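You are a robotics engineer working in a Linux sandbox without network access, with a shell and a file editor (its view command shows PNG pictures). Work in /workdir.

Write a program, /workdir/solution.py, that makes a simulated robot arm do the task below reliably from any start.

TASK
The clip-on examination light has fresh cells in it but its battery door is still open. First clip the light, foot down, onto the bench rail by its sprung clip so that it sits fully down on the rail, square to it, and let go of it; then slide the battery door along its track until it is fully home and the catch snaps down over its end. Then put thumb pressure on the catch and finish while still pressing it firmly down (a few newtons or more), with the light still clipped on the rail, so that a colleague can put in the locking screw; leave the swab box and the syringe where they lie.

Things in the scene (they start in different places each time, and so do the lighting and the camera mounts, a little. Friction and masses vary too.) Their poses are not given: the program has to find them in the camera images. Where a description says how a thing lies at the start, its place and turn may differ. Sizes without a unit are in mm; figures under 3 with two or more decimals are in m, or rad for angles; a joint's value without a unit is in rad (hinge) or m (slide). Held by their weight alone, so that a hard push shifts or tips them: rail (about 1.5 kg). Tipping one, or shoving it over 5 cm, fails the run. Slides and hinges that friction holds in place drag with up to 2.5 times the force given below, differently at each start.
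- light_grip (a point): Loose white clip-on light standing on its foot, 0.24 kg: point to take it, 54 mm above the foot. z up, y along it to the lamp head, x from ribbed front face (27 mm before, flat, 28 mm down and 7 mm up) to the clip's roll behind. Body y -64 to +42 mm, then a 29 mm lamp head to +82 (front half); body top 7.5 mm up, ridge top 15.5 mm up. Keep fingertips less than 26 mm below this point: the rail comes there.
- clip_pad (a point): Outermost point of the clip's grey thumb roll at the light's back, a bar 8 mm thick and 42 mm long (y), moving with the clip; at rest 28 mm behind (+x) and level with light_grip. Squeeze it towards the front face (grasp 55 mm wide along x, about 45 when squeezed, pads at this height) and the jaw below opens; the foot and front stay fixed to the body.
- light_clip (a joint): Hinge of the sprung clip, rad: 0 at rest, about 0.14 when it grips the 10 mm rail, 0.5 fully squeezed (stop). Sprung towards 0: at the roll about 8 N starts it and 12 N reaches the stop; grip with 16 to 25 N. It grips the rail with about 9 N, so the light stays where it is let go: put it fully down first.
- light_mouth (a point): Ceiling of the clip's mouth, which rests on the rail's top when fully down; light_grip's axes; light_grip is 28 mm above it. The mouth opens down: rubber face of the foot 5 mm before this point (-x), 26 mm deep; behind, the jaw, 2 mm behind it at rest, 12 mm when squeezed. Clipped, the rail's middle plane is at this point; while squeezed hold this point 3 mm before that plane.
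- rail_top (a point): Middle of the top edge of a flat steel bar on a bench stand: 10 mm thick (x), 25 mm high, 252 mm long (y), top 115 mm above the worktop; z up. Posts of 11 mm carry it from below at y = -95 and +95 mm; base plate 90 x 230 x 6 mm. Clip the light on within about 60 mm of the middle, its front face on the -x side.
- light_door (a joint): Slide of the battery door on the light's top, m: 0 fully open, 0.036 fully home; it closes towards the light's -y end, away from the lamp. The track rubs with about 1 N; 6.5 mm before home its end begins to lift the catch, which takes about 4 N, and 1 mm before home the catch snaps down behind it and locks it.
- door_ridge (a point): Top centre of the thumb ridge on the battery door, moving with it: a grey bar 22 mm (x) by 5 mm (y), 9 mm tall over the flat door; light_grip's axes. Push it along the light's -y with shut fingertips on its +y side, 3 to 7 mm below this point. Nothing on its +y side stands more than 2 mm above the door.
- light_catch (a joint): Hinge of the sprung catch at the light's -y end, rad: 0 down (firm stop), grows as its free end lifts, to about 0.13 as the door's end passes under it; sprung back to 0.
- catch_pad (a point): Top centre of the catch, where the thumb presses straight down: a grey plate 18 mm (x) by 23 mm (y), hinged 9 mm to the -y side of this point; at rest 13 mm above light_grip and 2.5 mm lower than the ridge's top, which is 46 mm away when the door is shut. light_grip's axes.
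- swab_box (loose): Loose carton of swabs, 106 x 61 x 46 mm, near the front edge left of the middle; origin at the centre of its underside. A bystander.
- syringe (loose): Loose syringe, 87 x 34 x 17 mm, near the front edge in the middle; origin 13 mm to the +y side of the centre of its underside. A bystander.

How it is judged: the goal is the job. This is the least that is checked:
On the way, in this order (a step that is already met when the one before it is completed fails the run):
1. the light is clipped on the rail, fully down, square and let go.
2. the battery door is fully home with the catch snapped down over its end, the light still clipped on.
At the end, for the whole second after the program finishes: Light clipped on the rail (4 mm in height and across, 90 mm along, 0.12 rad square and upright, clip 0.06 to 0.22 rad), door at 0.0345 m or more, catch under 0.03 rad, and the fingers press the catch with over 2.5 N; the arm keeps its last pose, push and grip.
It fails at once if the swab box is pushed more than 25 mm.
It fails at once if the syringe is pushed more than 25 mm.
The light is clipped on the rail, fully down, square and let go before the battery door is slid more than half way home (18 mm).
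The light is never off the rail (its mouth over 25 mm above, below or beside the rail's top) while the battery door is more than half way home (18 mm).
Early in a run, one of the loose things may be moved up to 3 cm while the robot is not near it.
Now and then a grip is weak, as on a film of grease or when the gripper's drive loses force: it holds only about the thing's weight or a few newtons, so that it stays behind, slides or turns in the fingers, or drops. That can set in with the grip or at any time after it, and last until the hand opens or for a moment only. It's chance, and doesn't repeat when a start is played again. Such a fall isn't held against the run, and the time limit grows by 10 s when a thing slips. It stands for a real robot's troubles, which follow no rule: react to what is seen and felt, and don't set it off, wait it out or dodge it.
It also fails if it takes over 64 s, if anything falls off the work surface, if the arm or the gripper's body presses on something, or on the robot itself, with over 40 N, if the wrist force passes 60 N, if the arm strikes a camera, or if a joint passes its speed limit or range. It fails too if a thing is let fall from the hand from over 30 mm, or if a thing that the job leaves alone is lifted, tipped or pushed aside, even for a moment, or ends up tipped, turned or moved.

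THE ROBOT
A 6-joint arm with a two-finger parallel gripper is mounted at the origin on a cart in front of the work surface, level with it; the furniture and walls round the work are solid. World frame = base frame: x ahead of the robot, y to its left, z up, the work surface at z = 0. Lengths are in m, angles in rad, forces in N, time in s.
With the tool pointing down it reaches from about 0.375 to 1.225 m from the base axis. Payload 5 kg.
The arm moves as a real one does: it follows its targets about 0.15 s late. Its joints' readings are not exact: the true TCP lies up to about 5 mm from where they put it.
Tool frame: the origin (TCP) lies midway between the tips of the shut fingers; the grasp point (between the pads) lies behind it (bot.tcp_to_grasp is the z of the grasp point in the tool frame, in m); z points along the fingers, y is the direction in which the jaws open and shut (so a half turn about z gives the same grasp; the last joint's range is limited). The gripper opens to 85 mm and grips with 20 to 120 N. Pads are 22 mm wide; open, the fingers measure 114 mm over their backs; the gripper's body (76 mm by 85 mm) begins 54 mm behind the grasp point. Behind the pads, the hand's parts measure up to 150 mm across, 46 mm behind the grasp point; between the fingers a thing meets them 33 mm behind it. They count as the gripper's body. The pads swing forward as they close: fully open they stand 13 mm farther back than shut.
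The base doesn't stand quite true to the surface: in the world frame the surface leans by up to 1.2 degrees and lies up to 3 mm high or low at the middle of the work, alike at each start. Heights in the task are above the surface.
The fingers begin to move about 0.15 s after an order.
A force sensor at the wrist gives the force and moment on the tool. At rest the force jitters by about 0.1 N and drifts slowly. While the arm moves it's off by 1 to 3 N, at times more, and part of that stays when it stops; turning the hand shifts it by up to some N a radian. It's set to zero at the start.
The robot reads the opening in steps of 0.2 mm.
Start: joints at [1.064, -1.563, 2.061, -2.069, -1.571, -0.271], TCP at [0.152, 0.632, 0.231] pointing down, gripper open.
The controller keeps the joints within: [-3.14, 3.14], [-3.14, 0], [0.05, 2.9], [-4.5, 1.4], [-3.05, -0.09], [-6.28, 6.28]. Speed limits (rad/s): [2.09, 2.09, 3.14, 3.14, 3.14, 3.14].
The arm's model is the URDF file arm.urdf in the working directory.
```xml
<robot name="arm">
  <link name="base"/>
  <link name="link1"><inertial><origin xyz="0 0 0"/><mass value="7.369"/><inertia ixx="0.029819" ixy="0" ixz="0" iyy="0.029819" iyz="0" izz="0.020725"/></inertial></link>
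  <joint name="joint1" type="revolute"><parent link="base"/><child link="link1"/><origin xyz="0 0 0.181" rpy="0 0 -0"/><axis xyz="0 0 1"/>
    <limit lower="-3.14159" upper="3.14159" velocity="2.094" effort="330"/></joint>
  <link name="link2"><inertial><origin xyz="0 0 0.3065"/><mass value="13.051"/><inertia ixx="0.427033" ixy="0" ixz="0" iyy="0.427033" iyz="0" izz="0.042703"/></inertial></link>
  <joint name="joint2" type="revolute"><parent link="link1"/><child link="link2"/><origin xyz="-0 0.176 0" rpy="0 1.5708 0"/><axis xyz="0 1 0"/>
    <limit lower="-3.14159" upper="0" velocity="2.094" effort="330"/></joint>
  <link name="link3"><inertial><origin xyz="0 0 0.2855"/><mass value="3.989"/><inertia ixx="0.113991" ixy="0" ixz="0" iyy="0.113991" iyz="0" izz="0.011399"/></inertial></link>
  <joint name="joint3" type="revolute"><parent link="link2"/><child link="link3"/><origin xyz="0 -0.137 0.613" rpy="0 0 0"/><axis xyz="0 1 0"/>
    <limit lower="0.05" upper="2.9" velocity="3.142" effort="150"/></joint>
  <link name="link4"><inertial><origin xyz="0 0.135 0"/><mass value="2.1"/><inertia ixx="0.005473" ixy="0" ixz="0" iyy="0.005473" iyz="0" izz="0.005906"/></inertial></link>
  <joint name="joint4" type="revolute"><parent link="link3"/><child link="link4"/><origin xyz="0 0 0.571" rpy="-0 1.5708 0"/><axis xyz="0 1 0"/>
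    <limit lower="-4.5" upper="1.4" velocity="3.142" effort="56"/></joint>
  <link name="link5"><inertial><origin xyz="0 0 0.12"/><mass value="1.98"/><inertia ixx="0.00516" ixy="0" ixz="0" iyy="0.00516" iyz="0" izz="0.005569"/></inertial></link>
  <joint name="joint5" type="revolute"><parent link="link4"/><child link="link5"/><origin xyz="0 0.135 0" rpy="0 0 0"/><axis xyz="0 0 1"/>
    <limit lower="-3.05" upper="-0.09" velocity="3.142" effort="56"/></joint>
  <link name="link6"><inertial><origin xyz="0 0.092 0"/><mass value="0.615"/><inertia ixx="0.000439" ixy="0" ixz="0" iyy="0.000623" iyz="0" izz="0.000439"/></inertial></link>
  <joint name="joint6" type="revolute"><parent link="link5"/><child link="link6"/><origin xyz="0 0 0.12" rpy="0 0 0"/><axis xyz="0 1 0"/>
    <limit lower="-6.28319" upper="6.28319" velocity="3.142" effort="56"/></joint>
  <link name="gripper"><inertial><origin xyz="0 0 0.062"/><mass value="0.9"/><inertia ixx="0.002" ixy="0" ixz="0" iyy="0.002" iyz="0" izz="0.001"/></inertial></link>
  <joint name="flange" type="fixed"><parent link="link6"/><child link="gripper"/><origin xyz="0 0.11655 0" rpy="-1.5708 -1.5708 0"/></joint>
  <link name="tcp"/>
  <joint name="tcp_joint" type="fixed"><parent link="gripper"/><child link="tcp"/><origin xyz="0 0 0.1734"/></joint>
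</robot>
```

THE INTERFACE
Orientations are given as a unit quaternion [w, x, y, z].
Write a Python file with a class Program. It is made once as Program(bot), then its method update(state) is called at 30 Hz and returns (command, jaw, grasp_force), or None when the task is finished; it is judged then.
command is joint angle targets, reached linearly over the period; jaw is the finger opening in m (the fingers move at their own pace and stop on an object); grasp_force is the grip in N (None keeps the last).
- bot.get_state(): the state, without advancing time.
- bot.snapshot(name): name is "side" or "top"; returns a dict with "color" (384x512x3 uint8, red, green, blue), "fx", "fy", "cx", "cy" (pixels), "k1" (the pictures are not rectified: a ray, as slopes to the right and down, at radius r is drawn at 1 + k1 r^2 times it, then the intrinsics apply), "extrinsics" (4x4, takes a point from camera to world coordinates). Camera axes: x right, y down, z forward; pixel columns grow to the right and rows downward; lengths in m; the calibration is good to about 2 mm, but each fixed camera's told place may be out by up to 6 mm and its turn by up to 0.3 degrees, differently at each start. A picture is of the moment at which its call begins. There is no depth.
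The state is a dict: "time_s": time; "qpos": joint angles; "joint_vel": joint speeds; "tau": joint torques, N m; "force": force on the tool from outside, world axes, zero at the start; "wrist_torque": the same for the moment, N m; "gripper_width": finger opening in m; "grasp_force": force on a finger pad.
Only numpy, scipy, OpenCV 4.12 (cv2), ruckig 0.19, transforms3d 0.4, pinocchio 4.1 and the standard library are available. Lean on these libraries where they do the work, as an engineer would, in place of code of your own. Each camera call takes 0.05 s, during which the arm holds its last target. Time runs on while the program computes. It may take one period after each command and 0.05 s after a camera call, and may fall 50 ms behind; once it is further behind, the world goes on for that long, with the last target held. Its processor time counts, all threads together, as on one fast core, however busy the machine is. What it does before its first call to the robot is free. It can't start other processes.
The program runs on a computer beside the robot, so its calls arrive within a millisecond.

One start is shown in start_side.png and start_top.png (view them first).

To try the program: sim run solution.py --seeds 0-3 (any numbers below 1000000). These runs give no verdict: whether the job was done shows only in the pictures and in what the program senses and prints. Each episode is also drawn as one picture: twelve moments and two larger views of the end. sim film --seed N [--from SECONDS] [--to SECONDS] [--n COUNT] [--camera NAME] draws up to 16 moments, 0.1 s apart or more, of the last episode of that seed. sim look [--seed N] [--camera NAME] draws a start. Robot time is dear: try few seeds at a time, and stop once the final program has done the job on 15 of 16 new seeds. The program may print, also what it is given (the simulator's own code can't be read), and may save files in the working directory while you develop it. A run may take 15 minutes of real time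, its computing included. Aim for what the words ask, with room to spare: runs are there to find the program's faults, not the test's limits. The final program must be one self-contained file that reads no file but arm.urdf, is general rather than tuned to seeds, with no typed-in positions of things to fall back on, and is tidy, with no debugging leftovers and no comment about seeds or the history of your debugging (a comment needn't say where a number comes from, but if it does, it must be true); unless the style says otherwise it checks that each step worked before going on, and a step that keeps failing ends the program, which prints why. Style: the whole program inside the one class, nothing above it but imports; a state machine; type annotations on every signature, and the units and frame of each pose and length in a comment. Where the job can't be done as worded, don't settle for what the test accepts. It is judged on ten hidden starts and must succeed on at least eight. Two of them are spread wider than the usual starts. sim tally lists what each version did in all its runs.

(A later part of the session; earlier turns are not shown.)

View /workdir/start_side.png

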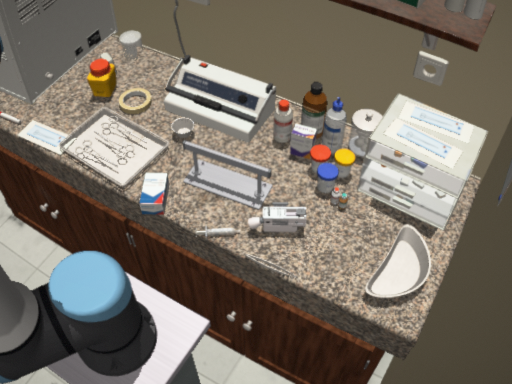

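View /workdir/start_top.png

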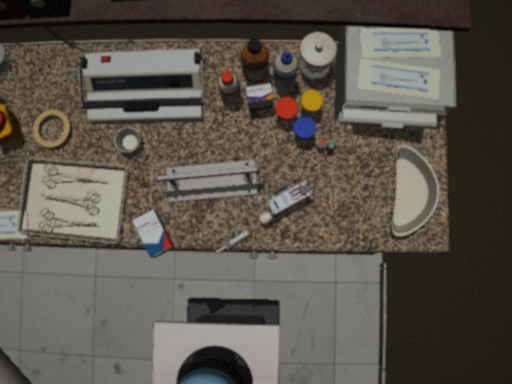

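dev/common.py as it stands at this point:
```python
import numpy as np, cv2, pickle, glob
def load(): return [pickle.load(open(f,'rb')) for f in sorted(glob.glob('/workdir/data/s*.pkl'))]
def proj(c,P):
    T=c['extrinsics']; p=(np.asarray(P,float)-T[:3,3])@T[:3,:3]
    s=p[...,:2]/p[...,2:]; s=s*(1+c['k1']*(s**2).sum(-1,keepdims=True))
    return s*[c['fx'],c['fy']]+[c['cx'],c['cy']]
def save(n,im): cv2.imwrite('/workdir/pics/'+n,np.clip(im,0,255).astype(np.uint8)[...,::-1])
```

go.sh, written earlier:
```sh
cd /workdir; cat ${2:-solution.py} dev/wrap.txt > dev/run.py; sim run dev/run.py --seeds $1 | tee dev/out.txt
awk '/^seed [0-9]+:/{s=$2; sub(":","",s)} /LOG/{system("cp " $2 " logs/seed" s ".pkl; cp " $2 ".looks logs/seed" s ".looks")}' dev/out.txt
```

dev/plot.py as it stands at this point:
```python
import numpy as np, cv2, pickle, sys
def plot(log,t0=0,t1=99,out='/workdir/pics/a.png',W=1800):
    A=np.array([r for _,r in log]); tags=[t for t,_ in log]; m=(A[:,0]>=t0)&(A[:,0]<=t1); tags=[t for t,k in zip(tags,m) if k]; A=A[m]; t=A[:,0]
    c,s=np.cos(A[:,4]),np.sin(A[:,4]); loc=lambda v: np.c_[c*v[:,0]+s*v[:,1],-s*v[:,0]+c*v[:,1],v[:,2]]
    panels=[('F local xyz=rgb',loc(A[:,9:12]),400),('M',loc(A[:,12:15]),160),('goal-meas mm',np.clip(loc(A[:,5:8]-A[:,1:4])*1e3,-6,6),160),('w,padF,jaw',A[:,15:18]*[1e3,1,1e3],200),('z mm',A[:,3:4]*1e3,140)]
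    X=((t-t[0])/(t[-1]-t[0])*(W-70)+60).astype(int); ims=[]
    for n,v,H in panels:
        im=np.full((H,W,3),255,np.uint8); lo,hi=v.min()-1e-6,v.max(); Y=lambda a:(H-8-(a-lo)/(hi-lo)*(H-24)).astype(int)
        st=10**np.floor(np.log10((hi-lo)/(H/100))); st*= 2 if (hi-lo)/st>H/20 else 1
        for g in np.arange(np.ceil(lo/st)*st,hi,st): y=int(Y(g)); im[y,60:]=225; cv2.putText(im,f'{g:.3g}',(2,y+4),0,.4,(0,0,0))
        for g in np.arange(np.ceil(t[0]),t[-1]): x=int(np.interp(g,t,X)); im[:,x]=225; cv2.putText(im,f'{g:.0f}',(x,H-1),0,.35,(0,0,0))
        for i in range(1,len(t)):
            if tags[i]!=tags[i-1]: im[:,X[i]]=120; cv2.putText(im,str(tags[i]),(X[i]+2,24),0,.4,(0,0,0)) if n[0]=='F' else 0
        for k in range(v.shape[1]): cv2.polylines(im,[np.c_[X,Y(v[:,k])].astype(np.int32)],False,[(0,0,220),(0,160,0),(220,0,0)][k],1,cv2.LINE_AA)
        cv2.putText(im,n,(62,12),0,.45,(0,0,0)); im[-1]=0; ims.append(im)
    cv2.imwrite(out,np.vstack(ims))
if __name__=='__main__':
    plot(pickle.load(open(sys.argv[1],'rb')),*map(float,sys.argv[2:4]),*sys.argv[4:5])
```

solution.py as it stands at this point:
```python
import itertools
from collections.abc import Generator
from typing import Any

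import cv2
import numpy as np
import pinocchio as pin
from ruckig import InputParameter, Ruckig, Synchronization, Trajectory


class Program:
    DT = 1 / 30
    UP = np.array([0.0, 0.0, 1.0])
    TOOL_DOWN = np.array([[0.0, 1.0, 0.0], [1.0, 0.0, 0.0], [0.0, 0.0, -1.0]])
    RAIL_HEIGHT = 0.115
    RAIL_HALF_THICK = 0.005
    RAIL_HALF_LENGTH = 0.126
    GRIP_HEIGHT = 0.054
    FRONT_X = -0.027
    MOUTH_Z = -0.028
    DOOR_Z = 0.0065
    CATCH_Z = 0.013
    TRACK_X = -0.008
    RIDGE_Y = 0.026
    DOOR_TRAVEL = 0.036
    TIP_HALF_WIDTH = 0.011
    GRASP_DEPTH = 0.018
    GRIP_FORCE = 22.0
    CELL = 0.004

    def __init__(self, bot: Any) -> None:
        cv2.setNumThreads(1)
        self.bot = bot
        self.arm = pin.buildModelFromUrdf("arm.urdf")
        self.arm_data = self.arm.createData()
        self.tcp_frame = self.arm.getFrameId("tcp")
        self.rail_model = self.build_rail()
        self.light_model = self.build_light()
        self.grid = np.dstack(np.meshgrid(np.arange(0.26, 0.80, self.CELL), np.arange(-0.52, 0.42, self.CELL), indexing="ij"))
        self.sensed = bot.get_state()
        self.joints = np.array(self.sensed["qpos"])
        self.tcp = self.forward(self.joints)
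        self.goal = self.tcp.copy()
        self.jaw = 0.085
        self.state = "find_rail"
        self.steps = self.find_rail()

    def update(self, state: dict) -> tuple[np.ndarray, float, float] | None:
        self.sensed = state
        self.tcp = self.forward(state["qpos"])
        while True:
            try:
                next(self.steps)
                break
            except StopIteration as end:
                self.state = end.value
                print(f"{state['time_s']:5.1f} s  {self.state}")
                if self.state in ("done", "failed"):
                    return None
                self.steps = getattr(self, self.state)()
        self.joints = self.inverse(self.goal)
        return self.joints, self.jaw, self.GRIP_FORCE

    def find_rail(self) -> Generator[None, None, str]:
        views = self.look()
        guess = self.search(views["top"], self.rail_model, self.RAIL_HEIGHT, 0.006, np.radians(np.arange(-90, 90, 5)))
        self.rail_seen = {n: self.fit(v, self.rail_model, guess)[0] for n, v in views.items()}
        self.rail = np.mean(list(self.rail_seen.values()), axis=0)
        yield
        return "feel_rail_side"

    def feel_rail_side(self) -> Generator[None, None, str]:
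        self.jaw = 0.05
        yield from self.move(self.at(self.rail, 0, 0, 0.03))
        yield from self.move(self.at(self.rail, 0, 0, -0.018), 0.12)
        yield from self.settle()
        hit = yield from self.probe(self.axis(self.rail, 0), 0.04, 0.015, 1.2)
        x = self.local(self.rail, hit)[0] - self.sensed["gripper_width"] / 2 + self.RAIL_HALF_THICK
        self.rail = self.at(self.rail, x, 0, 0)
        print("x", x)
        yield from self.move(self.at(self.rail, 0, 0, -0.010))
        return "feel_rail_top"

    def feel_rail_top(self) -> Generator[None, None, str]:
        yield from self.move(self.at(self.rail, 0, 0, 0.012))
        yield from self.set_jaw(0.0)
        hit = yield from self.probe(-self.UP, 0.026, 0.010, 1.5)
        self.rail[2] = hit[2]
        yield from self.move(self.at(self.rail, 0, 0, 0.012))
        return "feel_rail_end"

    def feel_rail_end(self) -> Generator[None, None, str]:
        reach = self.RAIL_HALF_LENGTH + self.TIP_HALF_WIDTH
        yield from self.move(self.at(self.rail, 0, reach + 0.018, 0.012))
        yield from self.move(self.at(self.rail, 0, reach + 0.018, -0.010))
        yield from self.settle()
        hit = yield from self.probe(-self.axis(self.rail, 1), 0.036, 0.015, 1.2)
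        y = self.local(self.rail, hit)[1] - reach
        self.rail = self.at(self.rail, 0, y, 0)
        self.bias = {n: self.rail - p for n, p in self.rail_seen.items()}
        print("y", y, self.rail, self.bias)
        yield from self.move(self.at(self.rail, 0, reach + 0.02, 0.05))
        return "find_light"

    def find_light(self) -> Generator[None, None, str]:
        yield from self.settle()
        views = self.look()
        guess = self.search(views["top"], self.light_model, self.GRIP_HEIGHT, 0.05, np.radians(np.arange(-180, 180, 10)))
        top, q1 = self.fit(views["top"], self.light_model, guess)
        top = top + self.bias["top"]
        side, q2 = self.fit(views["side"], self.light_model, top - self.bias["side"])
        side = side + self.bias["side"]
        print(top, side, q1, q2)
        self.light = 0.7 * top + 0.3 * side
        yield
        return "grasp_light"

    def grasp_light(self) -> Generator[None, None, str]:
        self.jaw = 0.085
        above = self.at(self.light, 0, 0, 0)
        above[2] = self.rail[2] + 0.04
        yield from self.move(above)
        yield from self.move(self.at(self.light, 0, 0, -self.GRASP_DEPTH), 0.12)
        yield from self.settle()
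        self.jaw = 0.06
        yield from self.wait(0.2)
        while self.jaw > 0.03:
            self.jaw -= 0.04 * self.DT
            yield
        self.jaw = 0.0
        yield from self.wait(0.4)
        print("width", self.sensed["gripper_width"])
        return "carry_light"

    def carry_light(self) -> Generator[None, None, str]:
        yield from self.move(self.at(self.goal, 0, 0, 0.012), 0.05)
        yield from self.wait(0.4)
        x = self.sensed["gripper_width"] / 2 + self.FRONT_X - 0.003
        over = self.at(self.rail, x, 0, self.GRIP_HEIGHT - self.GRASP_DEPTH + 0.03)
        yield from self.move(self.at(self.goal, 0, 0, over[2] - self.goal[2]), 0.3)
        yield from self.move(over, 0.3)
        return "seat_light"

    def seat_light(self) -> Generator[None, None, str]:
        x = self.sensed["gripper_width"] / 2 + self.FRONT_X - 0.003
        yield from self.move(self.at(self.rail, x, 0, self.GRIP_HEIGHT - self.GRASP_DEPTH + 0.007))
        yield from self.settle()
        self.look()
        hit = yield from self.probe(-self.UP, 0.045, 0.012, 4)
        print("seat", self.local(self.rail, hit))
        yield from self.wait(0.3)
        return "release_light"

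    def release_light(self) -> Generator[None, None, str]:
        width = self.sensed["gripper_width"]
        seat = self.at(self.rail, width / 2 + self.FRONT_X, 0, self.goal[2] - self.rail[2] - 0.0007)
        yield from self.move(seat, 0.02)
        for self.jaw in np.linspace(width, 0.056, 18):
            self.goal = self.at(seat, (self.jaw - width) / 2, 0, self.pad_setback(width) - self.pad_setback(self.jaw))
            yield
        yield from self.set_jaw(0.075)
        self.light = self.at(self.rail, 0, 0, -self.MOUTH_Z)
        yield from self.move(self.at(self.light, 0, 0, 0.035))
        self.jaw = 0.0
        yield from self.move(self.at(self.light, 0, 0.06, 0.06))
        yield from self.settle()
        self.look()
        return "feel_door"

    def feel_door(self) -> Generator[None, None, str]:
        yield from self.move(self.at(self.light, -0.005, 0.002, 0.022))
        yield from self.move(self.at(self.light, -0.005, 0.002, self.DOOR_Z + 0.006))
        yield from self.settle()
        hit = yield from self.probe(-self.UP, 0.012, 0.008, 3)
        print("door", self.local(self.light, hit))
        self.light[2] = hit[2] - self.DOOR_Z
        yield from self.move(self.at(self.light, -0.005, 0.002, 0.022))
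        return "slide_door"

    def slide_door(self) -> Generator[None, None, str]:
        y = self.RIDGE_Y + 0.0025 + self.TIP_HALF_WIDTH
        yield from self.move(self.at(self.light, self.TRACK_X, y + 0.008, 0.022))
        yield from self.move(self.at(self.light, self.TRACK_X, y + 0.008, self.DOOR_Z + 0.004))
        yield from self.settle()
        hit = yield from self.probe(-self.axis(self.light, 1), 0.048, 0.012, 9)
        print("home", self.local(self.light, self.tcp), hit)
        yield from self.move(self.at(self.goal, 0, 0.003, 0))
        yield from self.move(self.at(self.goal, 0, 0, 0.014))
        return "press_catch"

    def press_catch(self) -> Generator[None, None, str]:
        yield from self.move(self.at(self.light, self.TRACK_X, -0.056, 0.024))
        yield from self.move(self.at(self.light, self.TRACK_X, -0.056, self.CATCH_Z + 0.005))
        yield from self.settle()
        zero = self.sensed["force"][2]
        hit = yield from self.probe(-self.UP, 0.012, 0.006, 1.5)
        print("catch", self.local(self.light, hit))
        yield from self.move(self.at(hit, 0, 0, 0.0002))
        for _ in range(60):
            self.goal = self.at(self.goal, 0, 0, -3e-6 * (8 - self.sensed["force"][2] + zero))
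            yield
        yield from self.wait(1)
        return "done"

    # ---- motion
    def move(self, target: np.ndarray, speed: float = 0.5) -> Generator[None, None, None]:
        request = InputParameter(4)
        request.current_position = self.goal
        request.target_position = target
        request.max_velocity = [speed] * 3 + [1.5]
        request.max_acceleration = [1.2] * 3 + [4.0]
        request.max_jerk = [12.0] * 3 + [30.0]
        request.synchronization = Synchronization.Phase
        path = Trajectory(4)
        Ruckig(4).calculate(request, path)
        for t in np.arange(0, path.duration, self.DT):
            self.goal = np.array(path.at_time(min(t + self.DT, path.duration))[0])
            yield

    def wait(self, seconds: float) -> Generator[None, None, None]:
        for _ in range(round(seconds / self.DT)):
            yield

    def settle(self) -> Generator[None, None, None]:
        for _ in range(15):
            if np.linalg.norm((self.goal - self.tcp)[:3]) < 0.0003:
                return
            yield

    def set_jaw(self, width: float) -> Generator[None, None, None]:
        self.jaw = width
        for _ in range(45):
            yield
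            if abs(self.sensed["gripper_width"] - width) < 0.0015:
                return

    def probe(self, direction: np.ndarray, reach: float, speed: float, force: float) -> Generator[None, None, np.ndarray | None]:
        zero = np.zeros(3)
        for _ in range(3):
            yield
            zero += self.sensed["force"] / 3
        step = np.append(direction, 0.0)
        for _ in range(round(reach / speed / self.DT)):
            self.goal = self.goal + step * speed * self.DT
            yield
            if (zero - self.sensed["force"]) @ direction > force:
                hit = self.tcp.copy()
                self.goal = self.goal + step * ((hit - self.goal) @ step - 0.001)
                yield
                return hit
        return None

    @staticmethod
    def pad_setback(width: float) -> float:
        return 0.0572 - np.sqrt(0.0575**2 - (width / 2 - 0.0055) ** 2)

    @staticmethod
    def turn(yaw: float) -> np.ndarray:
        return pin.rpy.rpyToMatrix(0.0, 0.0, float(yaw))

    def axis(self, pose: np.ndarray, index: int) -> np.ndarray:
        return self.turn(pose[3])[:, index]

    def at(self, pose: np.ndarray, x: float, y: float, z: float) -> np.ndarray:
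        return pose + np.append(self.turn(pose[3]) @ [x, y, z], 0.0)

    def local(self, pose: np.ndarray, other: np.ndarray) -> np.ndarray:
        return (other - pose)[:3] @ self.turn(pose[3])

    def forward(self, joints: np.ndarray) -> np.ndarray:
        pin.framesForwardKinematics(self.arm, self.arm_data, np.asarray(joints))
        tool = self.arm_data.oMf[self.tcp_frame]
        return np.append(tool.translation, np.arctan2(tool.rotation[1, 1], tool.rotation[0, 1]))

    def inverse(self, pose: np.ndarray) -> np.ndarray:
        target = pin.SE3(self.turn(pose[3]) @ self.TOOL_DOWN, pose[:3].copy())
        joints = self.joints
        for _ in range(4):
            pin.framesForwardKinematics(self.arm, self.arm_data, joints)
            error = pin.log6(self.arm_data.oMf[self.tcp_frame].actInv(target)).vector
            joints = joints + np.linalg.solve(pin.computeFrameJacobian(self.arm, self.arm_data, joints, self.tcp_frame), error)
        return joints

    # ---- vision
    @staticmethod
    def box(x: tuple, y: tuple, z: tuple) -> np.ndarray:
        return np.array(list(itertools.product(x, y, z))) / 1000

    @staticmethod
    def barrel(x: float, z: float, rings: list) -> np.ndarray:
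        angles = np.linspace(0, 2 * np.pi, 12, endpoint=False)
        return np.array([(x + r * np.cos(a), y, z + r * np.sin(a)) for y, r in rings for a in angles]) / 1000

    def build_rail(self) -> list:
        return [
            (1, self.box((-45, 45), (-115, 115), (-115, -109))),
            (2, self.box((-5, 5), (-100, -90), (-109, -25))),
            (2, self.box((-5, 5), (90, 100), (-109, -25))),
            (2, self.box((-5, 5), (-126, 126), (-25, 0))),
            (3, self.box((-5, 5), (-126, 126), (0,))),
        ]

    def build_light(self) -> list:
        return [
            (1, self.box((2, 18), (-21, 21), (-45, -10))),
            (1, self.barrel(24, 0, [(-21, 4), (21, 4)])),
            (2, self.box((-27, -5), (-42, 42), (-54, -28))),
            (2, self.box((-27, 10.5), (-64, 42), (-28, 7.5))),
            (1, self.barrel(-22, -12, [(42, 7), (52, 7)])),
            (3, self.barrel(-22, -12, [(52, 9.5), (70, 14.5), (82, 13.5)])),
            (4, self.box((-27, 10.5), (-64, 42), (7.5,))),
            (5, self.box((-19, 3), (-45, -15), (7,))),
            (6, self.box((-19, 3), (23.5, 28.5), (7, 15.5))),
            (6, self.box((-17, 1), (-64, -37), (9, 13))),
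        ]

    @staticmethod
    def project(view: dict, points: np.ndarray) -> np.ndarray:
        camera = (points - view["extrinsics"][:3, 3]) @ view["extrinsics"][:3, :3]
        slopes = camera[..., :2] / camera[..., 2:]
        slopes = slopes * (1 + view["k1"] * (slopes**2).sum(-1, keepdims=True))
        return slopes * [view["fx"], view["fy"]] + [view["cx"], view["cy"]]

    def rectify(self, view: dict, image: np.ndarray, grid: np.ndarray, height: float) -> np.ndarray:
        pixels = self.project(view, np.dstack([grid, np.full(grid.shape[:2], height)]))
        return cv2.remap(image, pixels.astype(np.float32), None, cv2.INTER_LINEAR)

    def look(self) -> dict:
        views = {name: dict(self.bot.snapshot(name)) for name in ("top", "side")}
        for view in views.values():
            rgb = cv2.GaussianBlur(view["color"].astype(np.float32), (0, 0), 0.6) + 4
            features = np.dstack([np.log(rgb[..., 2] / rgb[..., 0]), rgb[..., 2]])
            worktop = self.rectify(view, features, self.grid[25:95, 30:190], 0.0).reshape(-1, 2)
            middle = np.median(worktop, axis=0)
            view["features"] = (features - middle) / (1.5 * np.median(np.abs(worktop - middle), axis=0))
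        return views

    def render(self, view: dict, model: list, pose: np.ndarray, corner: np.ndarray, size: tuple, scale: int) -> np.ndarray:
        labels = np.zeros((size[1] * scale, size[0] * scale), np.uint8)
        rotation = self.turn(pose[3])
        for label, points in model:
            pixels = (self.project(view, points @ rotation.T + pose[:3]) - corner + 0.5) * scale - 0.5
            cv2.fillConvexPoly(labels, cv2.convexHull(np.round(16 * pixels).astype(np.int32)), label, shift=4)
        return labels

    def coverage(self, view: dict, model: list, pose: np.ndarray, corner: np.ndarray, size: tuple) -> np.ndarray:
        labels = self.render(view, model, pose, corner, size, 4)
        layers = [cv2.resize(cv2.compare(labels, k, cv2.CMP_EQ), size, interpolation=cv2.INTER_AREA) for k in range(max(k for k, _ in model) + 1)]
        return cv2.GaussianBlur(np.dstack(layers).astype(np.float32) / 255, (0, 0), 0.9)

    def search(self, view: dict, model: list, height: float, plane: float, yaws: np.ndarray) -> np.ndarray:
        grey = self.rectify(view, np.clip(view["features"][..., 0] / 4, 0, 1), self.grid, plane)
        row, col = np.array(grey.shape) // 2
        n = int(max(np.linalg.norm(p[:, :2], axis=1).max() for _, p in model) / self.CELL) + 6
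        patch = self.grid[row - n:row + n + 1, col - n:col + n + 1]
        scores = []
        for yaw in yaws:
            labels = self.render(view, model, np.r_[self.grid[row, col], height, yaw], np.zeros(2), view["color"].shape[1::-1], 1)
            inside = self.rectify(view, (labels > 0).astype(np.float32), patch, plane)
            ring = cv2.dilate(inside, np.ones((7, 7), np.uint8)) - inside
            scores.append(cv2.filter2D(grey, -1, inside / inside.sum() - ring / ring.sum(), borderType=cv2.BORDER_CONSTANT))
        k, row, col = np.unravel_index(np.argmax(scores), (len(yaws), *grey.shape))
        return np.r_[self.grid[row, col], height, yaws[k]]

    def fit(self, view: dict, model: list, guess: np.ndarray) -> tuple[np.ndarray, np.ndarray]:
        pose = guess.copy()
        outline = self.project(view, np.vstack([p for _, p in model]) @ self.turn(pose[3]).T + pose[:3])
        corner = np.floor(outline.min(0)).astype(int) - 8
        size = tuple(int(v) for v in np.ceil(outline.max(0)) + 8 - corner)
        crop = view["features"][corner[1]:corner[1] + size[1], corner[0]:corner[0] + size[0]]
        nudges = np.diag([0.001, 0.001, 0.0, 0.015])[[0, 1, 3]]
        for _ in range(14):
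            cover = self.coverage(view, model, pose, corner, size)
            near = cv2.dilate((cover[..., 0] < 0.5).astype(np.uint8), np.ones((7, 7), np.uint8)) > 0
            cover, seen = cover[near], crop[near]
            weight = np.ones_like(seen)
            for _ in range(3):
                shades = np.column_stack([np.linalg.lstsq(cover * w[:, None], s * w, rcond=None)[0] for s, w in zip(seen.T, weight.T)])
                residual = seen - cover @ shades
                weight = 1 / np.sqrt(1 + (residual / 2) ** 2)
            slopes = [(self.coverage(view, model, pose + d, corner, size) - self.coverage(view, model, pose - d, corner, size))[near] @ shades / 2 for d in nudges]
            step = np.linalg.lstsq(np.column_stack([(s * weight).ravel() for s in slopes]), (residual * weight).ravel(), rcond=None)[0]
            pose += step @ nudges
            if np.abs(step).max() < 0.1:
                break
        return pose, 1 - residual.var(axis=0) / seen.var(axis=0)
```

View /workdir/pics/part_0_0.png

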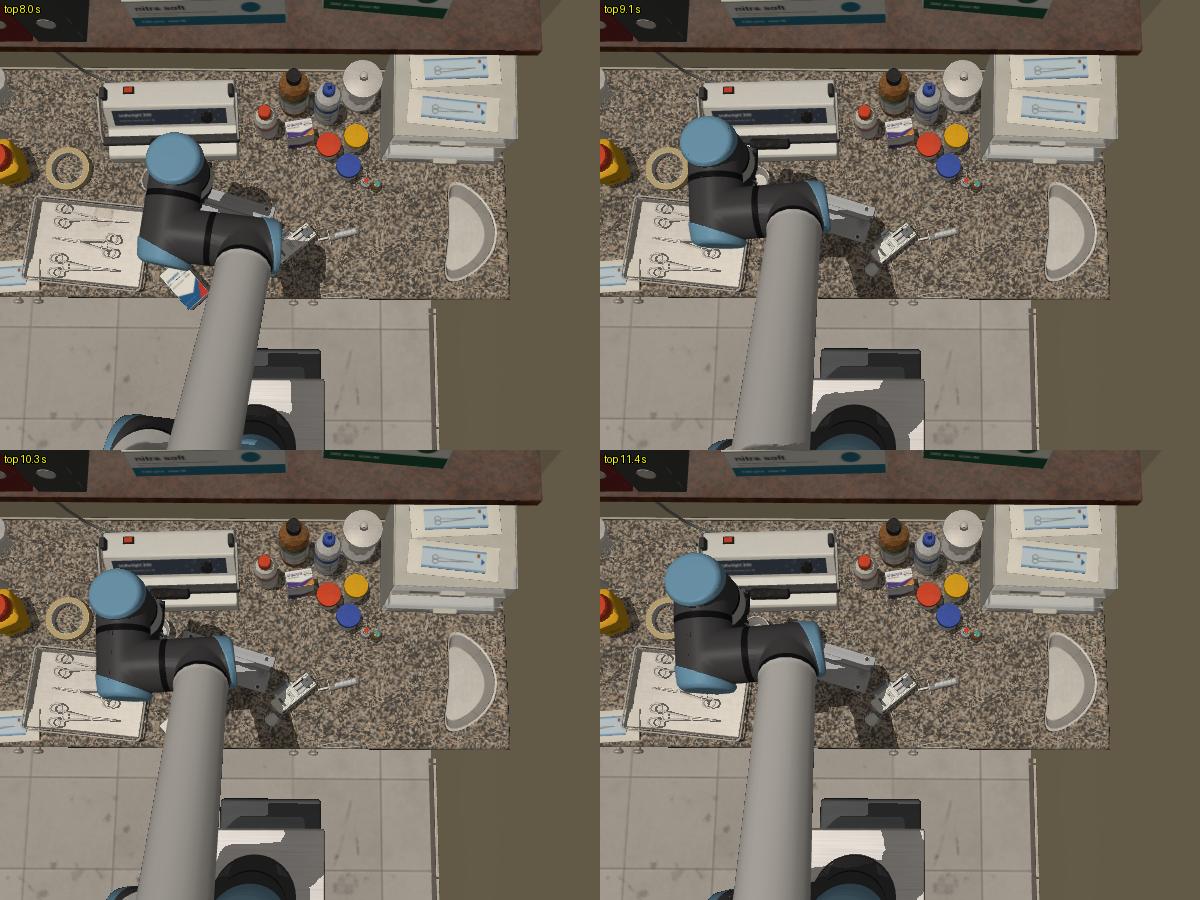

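```bash
cd /workdir; python3 - <<'E'
s=open('solution.py').read()
s=s.replace('''            middle = np.median(worktop, axis=0)
            view["features"] = (features - middle) / (1.5 * np.median(np.abs(worktop - middle), axis=0))
''','''            stone = worktop[np.abs(worktop[:, 0] - np.percentile(worktop[:, 0], 25)) < 0.08]
            view["features"] = (features - stone.mean(axis=0)) / stone.std(axis=0)
''')
s=s.replace("BORDER_CONSTANT","BORDER_REPLICATE")
s=s.replace('''        yield from self.settle()
        views = self.look()
        guess = self.search(views["top"], self.light''','''        yield from self.stand_aside()
        views = self.look()
        guess = self.search(views["top"], self.light''')
s=s.replace('''        self.light = 0.7 * top''','''        if min(*q1, *q2) < 0.55:
            return "failed"
        self.light = 0.7 * top''')
s=s.replace('''        yield from self.move(self.at(self.rail, 0, reach + 0.02, 0.05))''','''        yield from self.move(self.at(self.rail, 0, reach + 0.02, 0.02))''')
s=s.replace('''    # ---- motion
''','''    # ---- motion
    def stand_aside(self) -> Generator[None, None, None]:
        yield from self.move(self.rail + [-0.05, 0.33, 0.08, 0.0])
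        yield from self.settle()

''')
s=s.replace('''        yield from self.move(self.at(self.light, 0, 0.06, 0.06))
        yield from self.settle()
''','''        yield from self.stand_aside()
''')
s=s.replace("above[2] = self.rail[2] + 0.04","above[2] = self.rail[2] + 0.03")
open('solution.py','w').write(s)
w=open('dev/wrap.txt').read()
w=w.replace("if r is None or 62<st['time_s']<62.04: s.dump()","if r is None or len(s.log)%30==0: s.dump()")
w=w.replace("pickle.dump(s.log,open(s.name,'wb')); pickle","pickle.dump(([t for t,_ in s.log],np.array([r for _,r in s.log])),open(s.name,'wb')); pickle")
open('dev/wrap.txt','w').write(w)
p=open('dev/plot.py').read()
p=p.replace("A=np.array([r for _,r in log]); tags=[t for t,_ in log];","tags,A=log;")
open('dev/plot.py','w').write(p)
E
cat > dev/t4.py <<'E'
import sys; sys.path.insert(0,'/workdir')
from common import *
import solution
class Bot:
    def get_state(s): return dict(qpos=np.array([1.064, -1.563, 2.061, -2.069, -1.571, -0.271]))
    def snapshot(s,n): return s.v[n]
b=Bot(); P=solution.Program(b)
if __name__=='__main__':
  for d in load():
    b.v={n:d[n][0] for n in d}; V=P.look()
    for m,h,pl,y in ((P.rail_model,.115,.006,np.arange(-90,90,5)),(P.light_model,.054,.05,np.arange(-180,180,10))):
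        g=P.search(V['top'],m,h,pl,np.radians(y)); t,q=P.fit(V['top'],m,g); s,q2=P.fit(V['side'],m,t); print(t.round(4),((s-t)*[1e3,1e3,1,57]).round(1),q.round(2),q2.round(2))
E
python3 dev/t4.py && bash dev/go.sh 0; python3 dev/plot.py logs/seed0.pkl 11 60
```

View /workdir/pics/a.png

```text
[0.5708 0.005  0.115  0.025 ] [  4.  -11.9   0.    0.4] [0.96 0.45] [0.86 0.61]
[ 0.5232 -0.2015  0.054   0.2225] [  5.2 -10.8   0.   -0.3] [0.88 0.83] [0.8  0.77]
[ 0.5431  0.0804  0.115  -0.2915] [-12.3   1.3   0.    0.2] [0.93 0.81] [0.8  0.61]
[ 0.4539 -0.0853  0.054   0.6838] [-10.9   1.4   0.    0.4] [0.91 0.86] [0.72 0.78]
[ 0.5132  0.071   0.115  -0.242 ] [0.4 7.2 0.  0.1] [0.95 0.84] [0.88 0.62]
[ 0.5019 -0.2532  0.054  -0.3499] [2.8 8.7 0.  0.1] [0.89 0.86] [0.85 0.78]
[ 0.5062 -0.0803  0.115   0.0533] [2.7 2.8 0.  0.6] [0.94 0.76] [0.94 0.66]
[ 0.4739 -0.3033  0.054  -0.5145] [ 3.6  4.   0.  -0.1] [0.9  0.89] [0.77 0.73]
[ 0.4726 -0.0316  0.115  -0.1296] [1.8 4.  0.  0.5] [0.93 0.85] [0.93 0.73]
[ 0.5137 -0.336   0.054  -0.1395] [4.6 2.1 0.  0.3] [0.9  0.82] [0.88 0.8 ]
[ 0.4845 -0.0532  0.115  -0.255 ] [ 2.1 -1.4  0.   0.6] [0.96 0.69] [0.96 0.75]
[ 0.457  -0.2699  0.054   0.0052] [ 4.2 -1.6  0.   0.8] [0.92 0.84] [0.83 0.79]
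[ 0.4662 -0.0252  0.115  -0.0704] [6.3 6.6 0.  0.1] [0.96 0.66] [0.93 0.74]
[ 0.5572 -0.1818  0.054  -0.0872] [7.3 7.1 0.  0.1] [0.89 0.84] [0.83 0.75]
[ 0.512   0.0656  0.115  -0.1608] [-4.5  3.9  0.   0.4] [0.95 0.73] [0.82 0.66]
[ 0.4348 -0.1104  0.054   0.5371] [-4.1  4.7  0.   0.8] [0.87 0.84] [0.79 0.79]
[0.4888 0.0761 0.115  0.1744] [-0.7 -5.7  0.   0.7] [0.88 0.72] [0.76 0.64]
[ 0.4544 -0.2457  0.054  -0.1037] [ 1.8 -5.2  0.  -0. ] [0.92 0.86] [0.87 0.77]
[0.5007 0.012  0.115  0.1654] [-15.3   4.8   0.    0.7] [0.96 0.56] [0.94 0.66]
[ 0.5031 -0.2105  0.054   0.5212] [-13.6   6.7   0.    0.3] [0.94 0.77] [0.88 0.8 ]
seed 0: ran (13.55 s, 0.32 s of it while the program computed)
  peaks (forces smoothed over 0.04 s; joint_speed as a share of its limit): {'wrist_N': 18.13, 'joint_speed': 0.61}
  printed:
    LOG /workdir/logs/14027.462.pkl
      0.3 s  feel_rail_side
    x 0.0038522734525273826
      5.0 s  feel_rail_top
      7.6 s  feel_rail_end
    y 0.0006986452102698548 [ 0.54097531  0.08086578  0.11643566 -0.29041874] {'top': array([-0.00213998,  0.00041534,  0.00143566,  0.00131271]), 'side': array([ 0.00992201, -0.00128278,  0.00143566, -0.00131271])}
     10.9 s  find_light
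    [ 0.46124768 -0.07152542  0.05543566  0.68970552] [ 0.46203776 -0.07103143  0.05543566  0.68902347] [0.8827044 0.8639307] [0.5416785 0.7211376]
     12.0 s  failed
seed 0 drawn, picture: /workdir/pics/film_13_0.png
1 run
```

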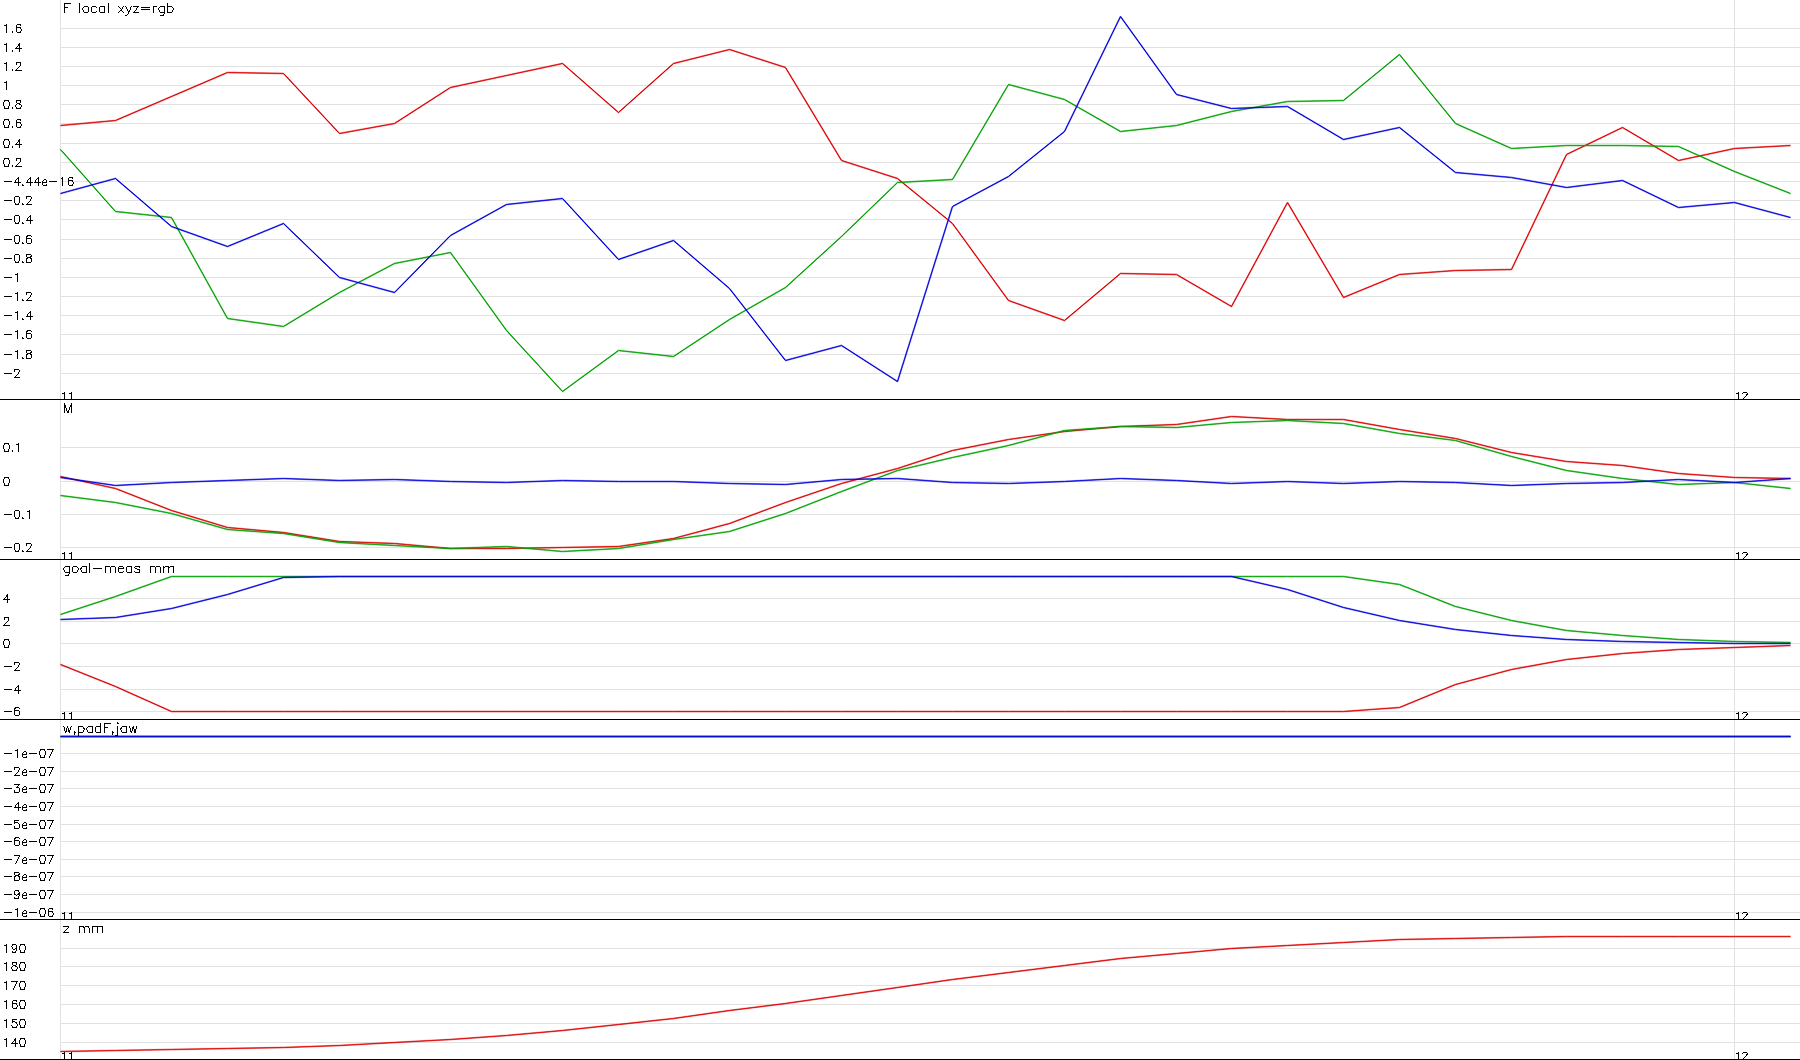

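```bash
cd /workdir; python3 - <<'E'
s=open('solution.py').read()
s=s.replace('''    def render(self, view: dict, model: list, pose: np.ndarray, corner: np.ndarray, size: tuple, scale: int) -> np.ndarray:
        labels = np.zeros((size[1] * scale, size[0] * scale), np.uint8)
        rotation = self.turn(pose[3])
        for label, points in model:
            pixels = (self.project(view, points @ rotation.T + pose[:3]) - corner + 0.5) * scale - 0.5
''','''    def place(self, model: list, pose: np.ndarray) -> list:
        rotation = self.turn(pose[3])
        return [(label, points @ rotation.T + pose[:3]) for label, points in model]

    def render(self, view: dict, parts: list, corner: np.ndarray, size: tuple, scale: int) -> np.ndarray:
        labels = np.zeros((size[1] * scale, size[0] * scale), np.uint8)
        for label, points in parts:
            pixels = (self.project(view, points) - corner + 0.5) * scale - 0.5
''')
s=s.replace('''model: list, pose: np.ndarray, corner: np.ndarray, size: tuple) -> np.ndarray:
        labels = self.render(view, model, pose, corner, size, 4)''','''parts: list, corner: np.ndarray, size: tuple) -> np.ndarray:
        labels = self.render(view, parts, corner, size, 4)''').replace("max(k for k, _ in model) + 1","max(k for k, _ in parts) + 1")
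s=s.replace("self.render(view, model, np.r_[self.grid[row, col], height, yaw], ","self.render(view, self.place(model, np.r_[self.grid[row, col], height, yaw]), ")
s=s.replace("guess: np.ndarray) -> tuple[np.ndarray, np.ndarray]:","guess: np.ndarray, scenery: list = []) -> tuple[np.ndarray, np.ndarray]:")
s=s.replace('''            cover = self.coverage(view, model, pose, corner, size)
            near = cv2.dilate((cover[..., 0] < 0.5).astype(np.uint8), np.ones((7, 7), np.uint8)) > 0
            cover, seen = cover[near], crop[near]
''','''            near = cv2.dilate(self.render(view, self.place(model, pose), corner, size, 1), np.ones((7, 7), np.uint8)) > 0
            cover, seen = self.coverage(view, scenery + self.place(model, pose), corner, size)[near], crop[near]
''')
s=s.replace("self.coverage(view, model, pose + d, corner, size) - self.coverage(view, model, pose - d, corner, size)","self.coverage(view, scenery + self.place(model, pose + d), corner, size) - self.coverage(view, scenery + self.place(model, pose - d), corner, size)")
s=s.replace('''self.light_model, guess)
        top =''','''self.light_model, guess, self.place(self.rail_model, self.rail_seen["top"]))
        top =''').replace('''top - self.bias["side"])''','''top - self.bias["side"], self.place(self.rail_model, self.rail_seen["side"]))''')
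a=s.index("    def build_light"); b=s.index("    @staticmethod\n    def project")
import re
s=s[:a]+re.sub(r"\((\d), self",lambda m:f"({int(m.group(1))+3}, self",s[a:b])+s[b:]
s=s.replace("min(*q1, *q2) < 0.55","min(q1.mean(), q2.mean()) < 0.55")
open('solution.py','w').write(s)
E
python3 dev/t4.py | head -4 && bash dev/go.sh 0; python3 dev/plot.py logs/seed0.pkl 12 60
```

View /workdir/pics/a.png

```text
[0.5708 0.005  0.115  0.025 ] [  4.  -11.9   0.    0.4] [0.96 0.46] [0.85 0.61]
[ 0.5231 -0.2012  0.054   0.2224] [  5.3 -11.2   0.   -0.3] [0.89 0.82] [0.81 0.77]
[ 0.5431  0.0804  0.115  -0.2914] [-12.    1.7   0.    0.1] [0.92 0.79] [0.78 0.6 ]
[ 0.4539 -0.0853  0.054   0.6833] [-10.8   1.4   0.    0.3] [0.91 0.85] [0.69 0.76]
seed 0: stopped at 14.53 s: the force at the wrist passed 60 N (14.53 s, 0.4 s of it while the program computed)
  peaks (forces smoothed over 0.04 s; joint_speed as a share of its limit): {'wrist_N': 62.06, 'joint_speed': 0.67}
  printed:
    LOG /workdir/logs/14071.015.pkl
      0.4 s  feel_rail_side
    x 0.004201022426079513
      5.1 s  feel_rail_top
      7.7 s  feel_rail_end
    y 0.0012113672072091852 [ 0.54119474  0.08074627  0.11644154 -0.29019798] {'top': array([-0.00191991,  0.00028976,  0.00144154,  0.00157375]), 'side': array([ 0.01066388, -0.0003725 ,  0.00144154, -0.00157375])}
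     10.9 s  find_light
    [ 0.46137126 -0.07164049  0.05544154  0.6906412 ] [ 0.46315417 -0.07141673  0.05544154  0.69427684] [0.88394314 0.8610518 ] [0.8645787  0.79064643]
     12.4 s  grasp_light
seed 0 drawn, picture: /workdir/pics/film_14_0.png
1 run
```

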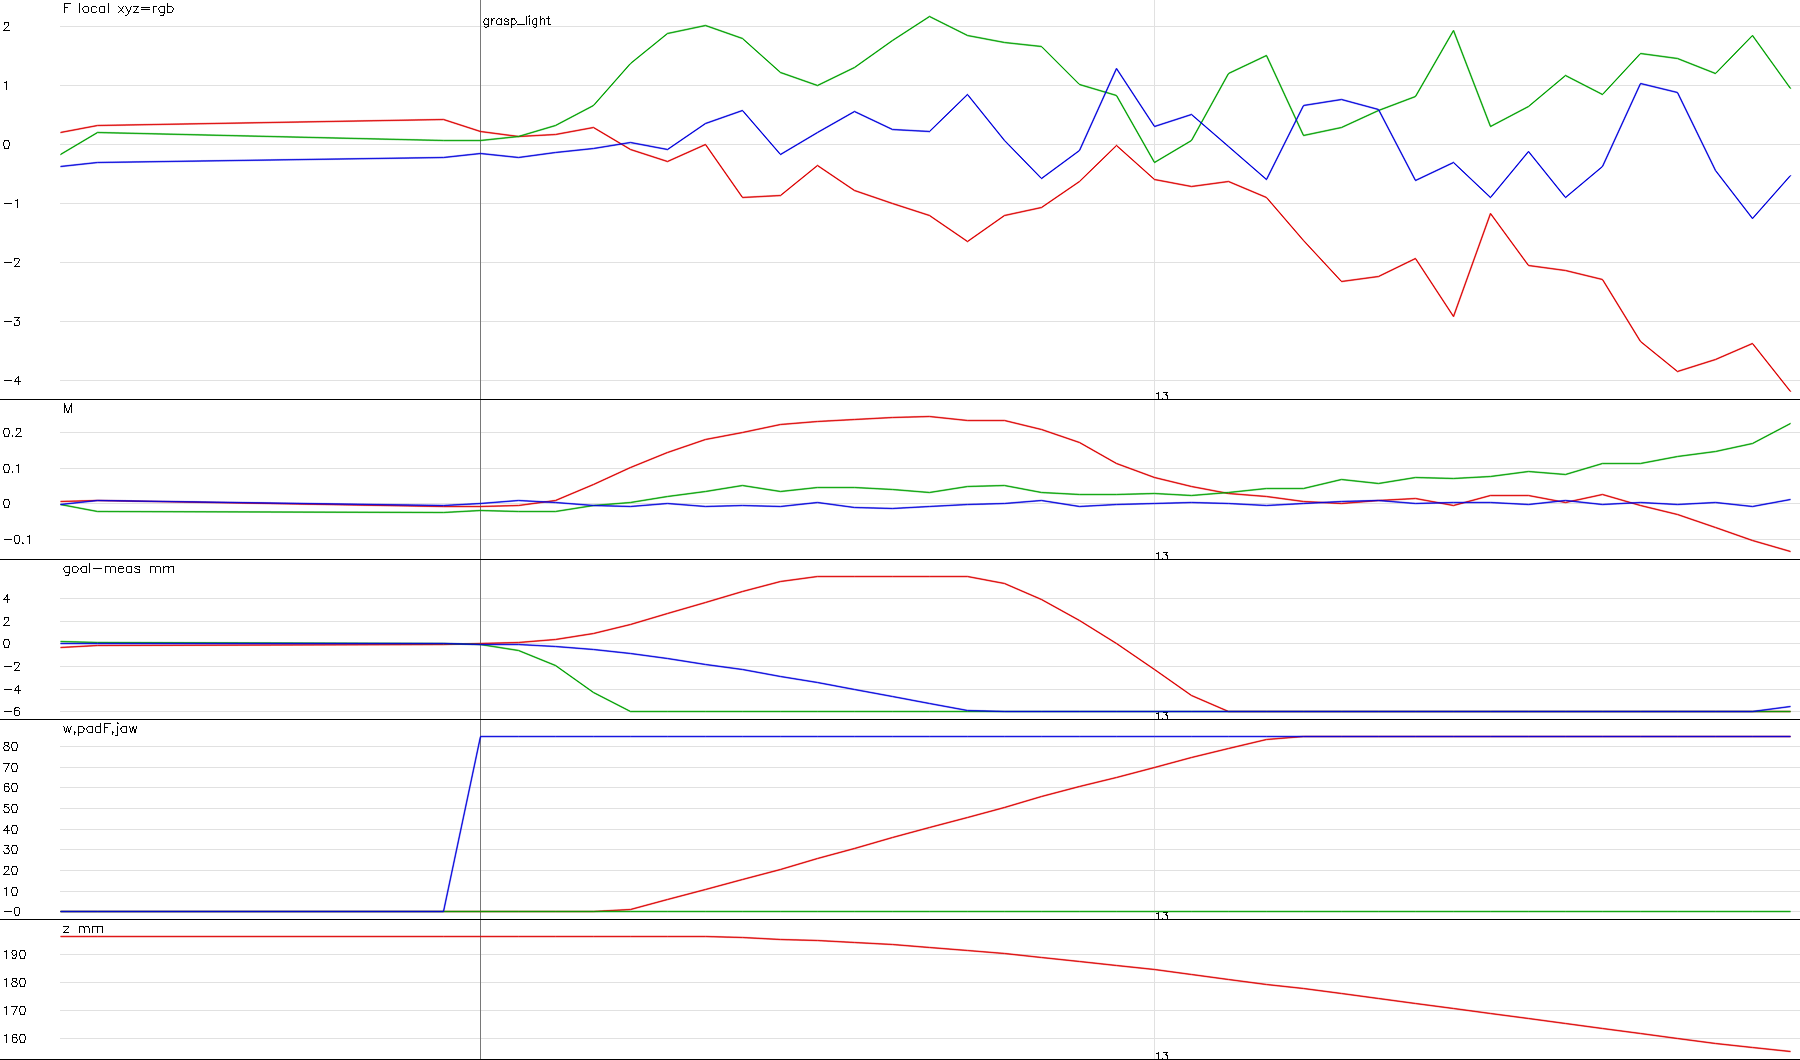

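```bash
cd /workdir; sim film --seed 0 --from 14.2 --to 14.5 --n 2 --camera side; cat > dev/t5.py <<'E'
import numpy as np, pickle, pinocchio as pin
Rz=lambda a: pin.rpy.rpyToMatrix(0,0,a); Rx=lambda a: pin.rpy.rpyToMatrix(a,0,0)
res=pickle.load(open('/workdir/dev/res.pkl','rb'))
bar=np.array([(x,y,z) for x in(-5,5) for y in np.arange(-126,127,6) for z in(0,-12,-25)]+[(0,y,z) for y in(-100,100) for z in range(-105,-25,10)])/1e3
def clear(rail,light,tilt,dy,w=.068):
    P=((bar@Rz(rail[3]).T+rail[:3]-light[:3])@Rz(light[3])-[0,dy,.003])@Rx(tilt)
    B=np.array([[w/2+.0145,.011,-.019],[w/2+.033,.014,.024],[w/2+.015,.02,.028],[.043,.038,.052]])
    d=np.stack([abs(P[:,None,0])-B[:,0],abs(P[:,None,1])-B[:,1],B[:,2]-P[:,None,2]],-1)
    return (np.linalg.norm(np.maximum(d,0),axis=-1)+np.minimum(d.max(-1),0)).min()*1e3
rng=np.random.default_rng(0)
for r in res:
    rail,light=r['rail'][0],r['light'][0]; out=[]
    for k in range(100):
        a=rng.uniform(0,6.28); l=light+np.r_[np.cos(a),np.sin(a),0,0]*.03*rng.uniform(.5,1)
        out.append((clear(rail,l,0,0),max(clear(rail,l,t,d) for t in(-.7,-.5,-.25,0,.25,.5,.7) for d in(-.009,0,.009))))
    out=np.array(out); print(round(clear(rail,light,0,0)),(out>5).mean(0),out.min(0).round())
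rail=np.array([0.54119,0.08075,0.11644,-0.2902]); l=np.array([0.4619,-0.0716,0.05544,0.6916])
for t in(0,.25,.5,.6,.7): print(t,[round(clear(rail,l,t,d),1) for d in(0,-.009,-.015,-.045)])
E
python3 dev/t5.py
```

View /workdir/pics/film_14_0.png

```text
picture: /workdir/pics/part_1_0.png
36 [1. 1.] [ 7. 48.]
1 [0.56 0.98] [-14.   3.]
151 [1. 1.] [122. 156.]
63 [1. 1.] [37. 75.]
137 [1. 1.] [110. 143.]
55 [1. 1.] [26. 66.]
30 [0.99 1.  ] [ 3. 22.]
6 [0.67 1.  ] [-14.   6.]
162 [1. 1.] [133. 167.]
43 [1. 1.] [19. 55.]
0 [np.float64(-13.1), np.float64(-10.8), np.float64(-6.4), np.float64(11.1)]
0.25 [np.float64(-9.8), np.float64(-4.3), np.float64(1.5), np.float64(19.1)]
0.5 [np.float64(-4.7), np.float64(3.2), np.float64(8.1), np.float64(32.6)]
0.6 [np.float64(-1.5), np.float64(6.0), np.float64(10.1), np.float64(37.7)]
0.7 [np.float64(1.6), np.float64(8.5), np.float64(12.7), np.float64(39.8)]
```

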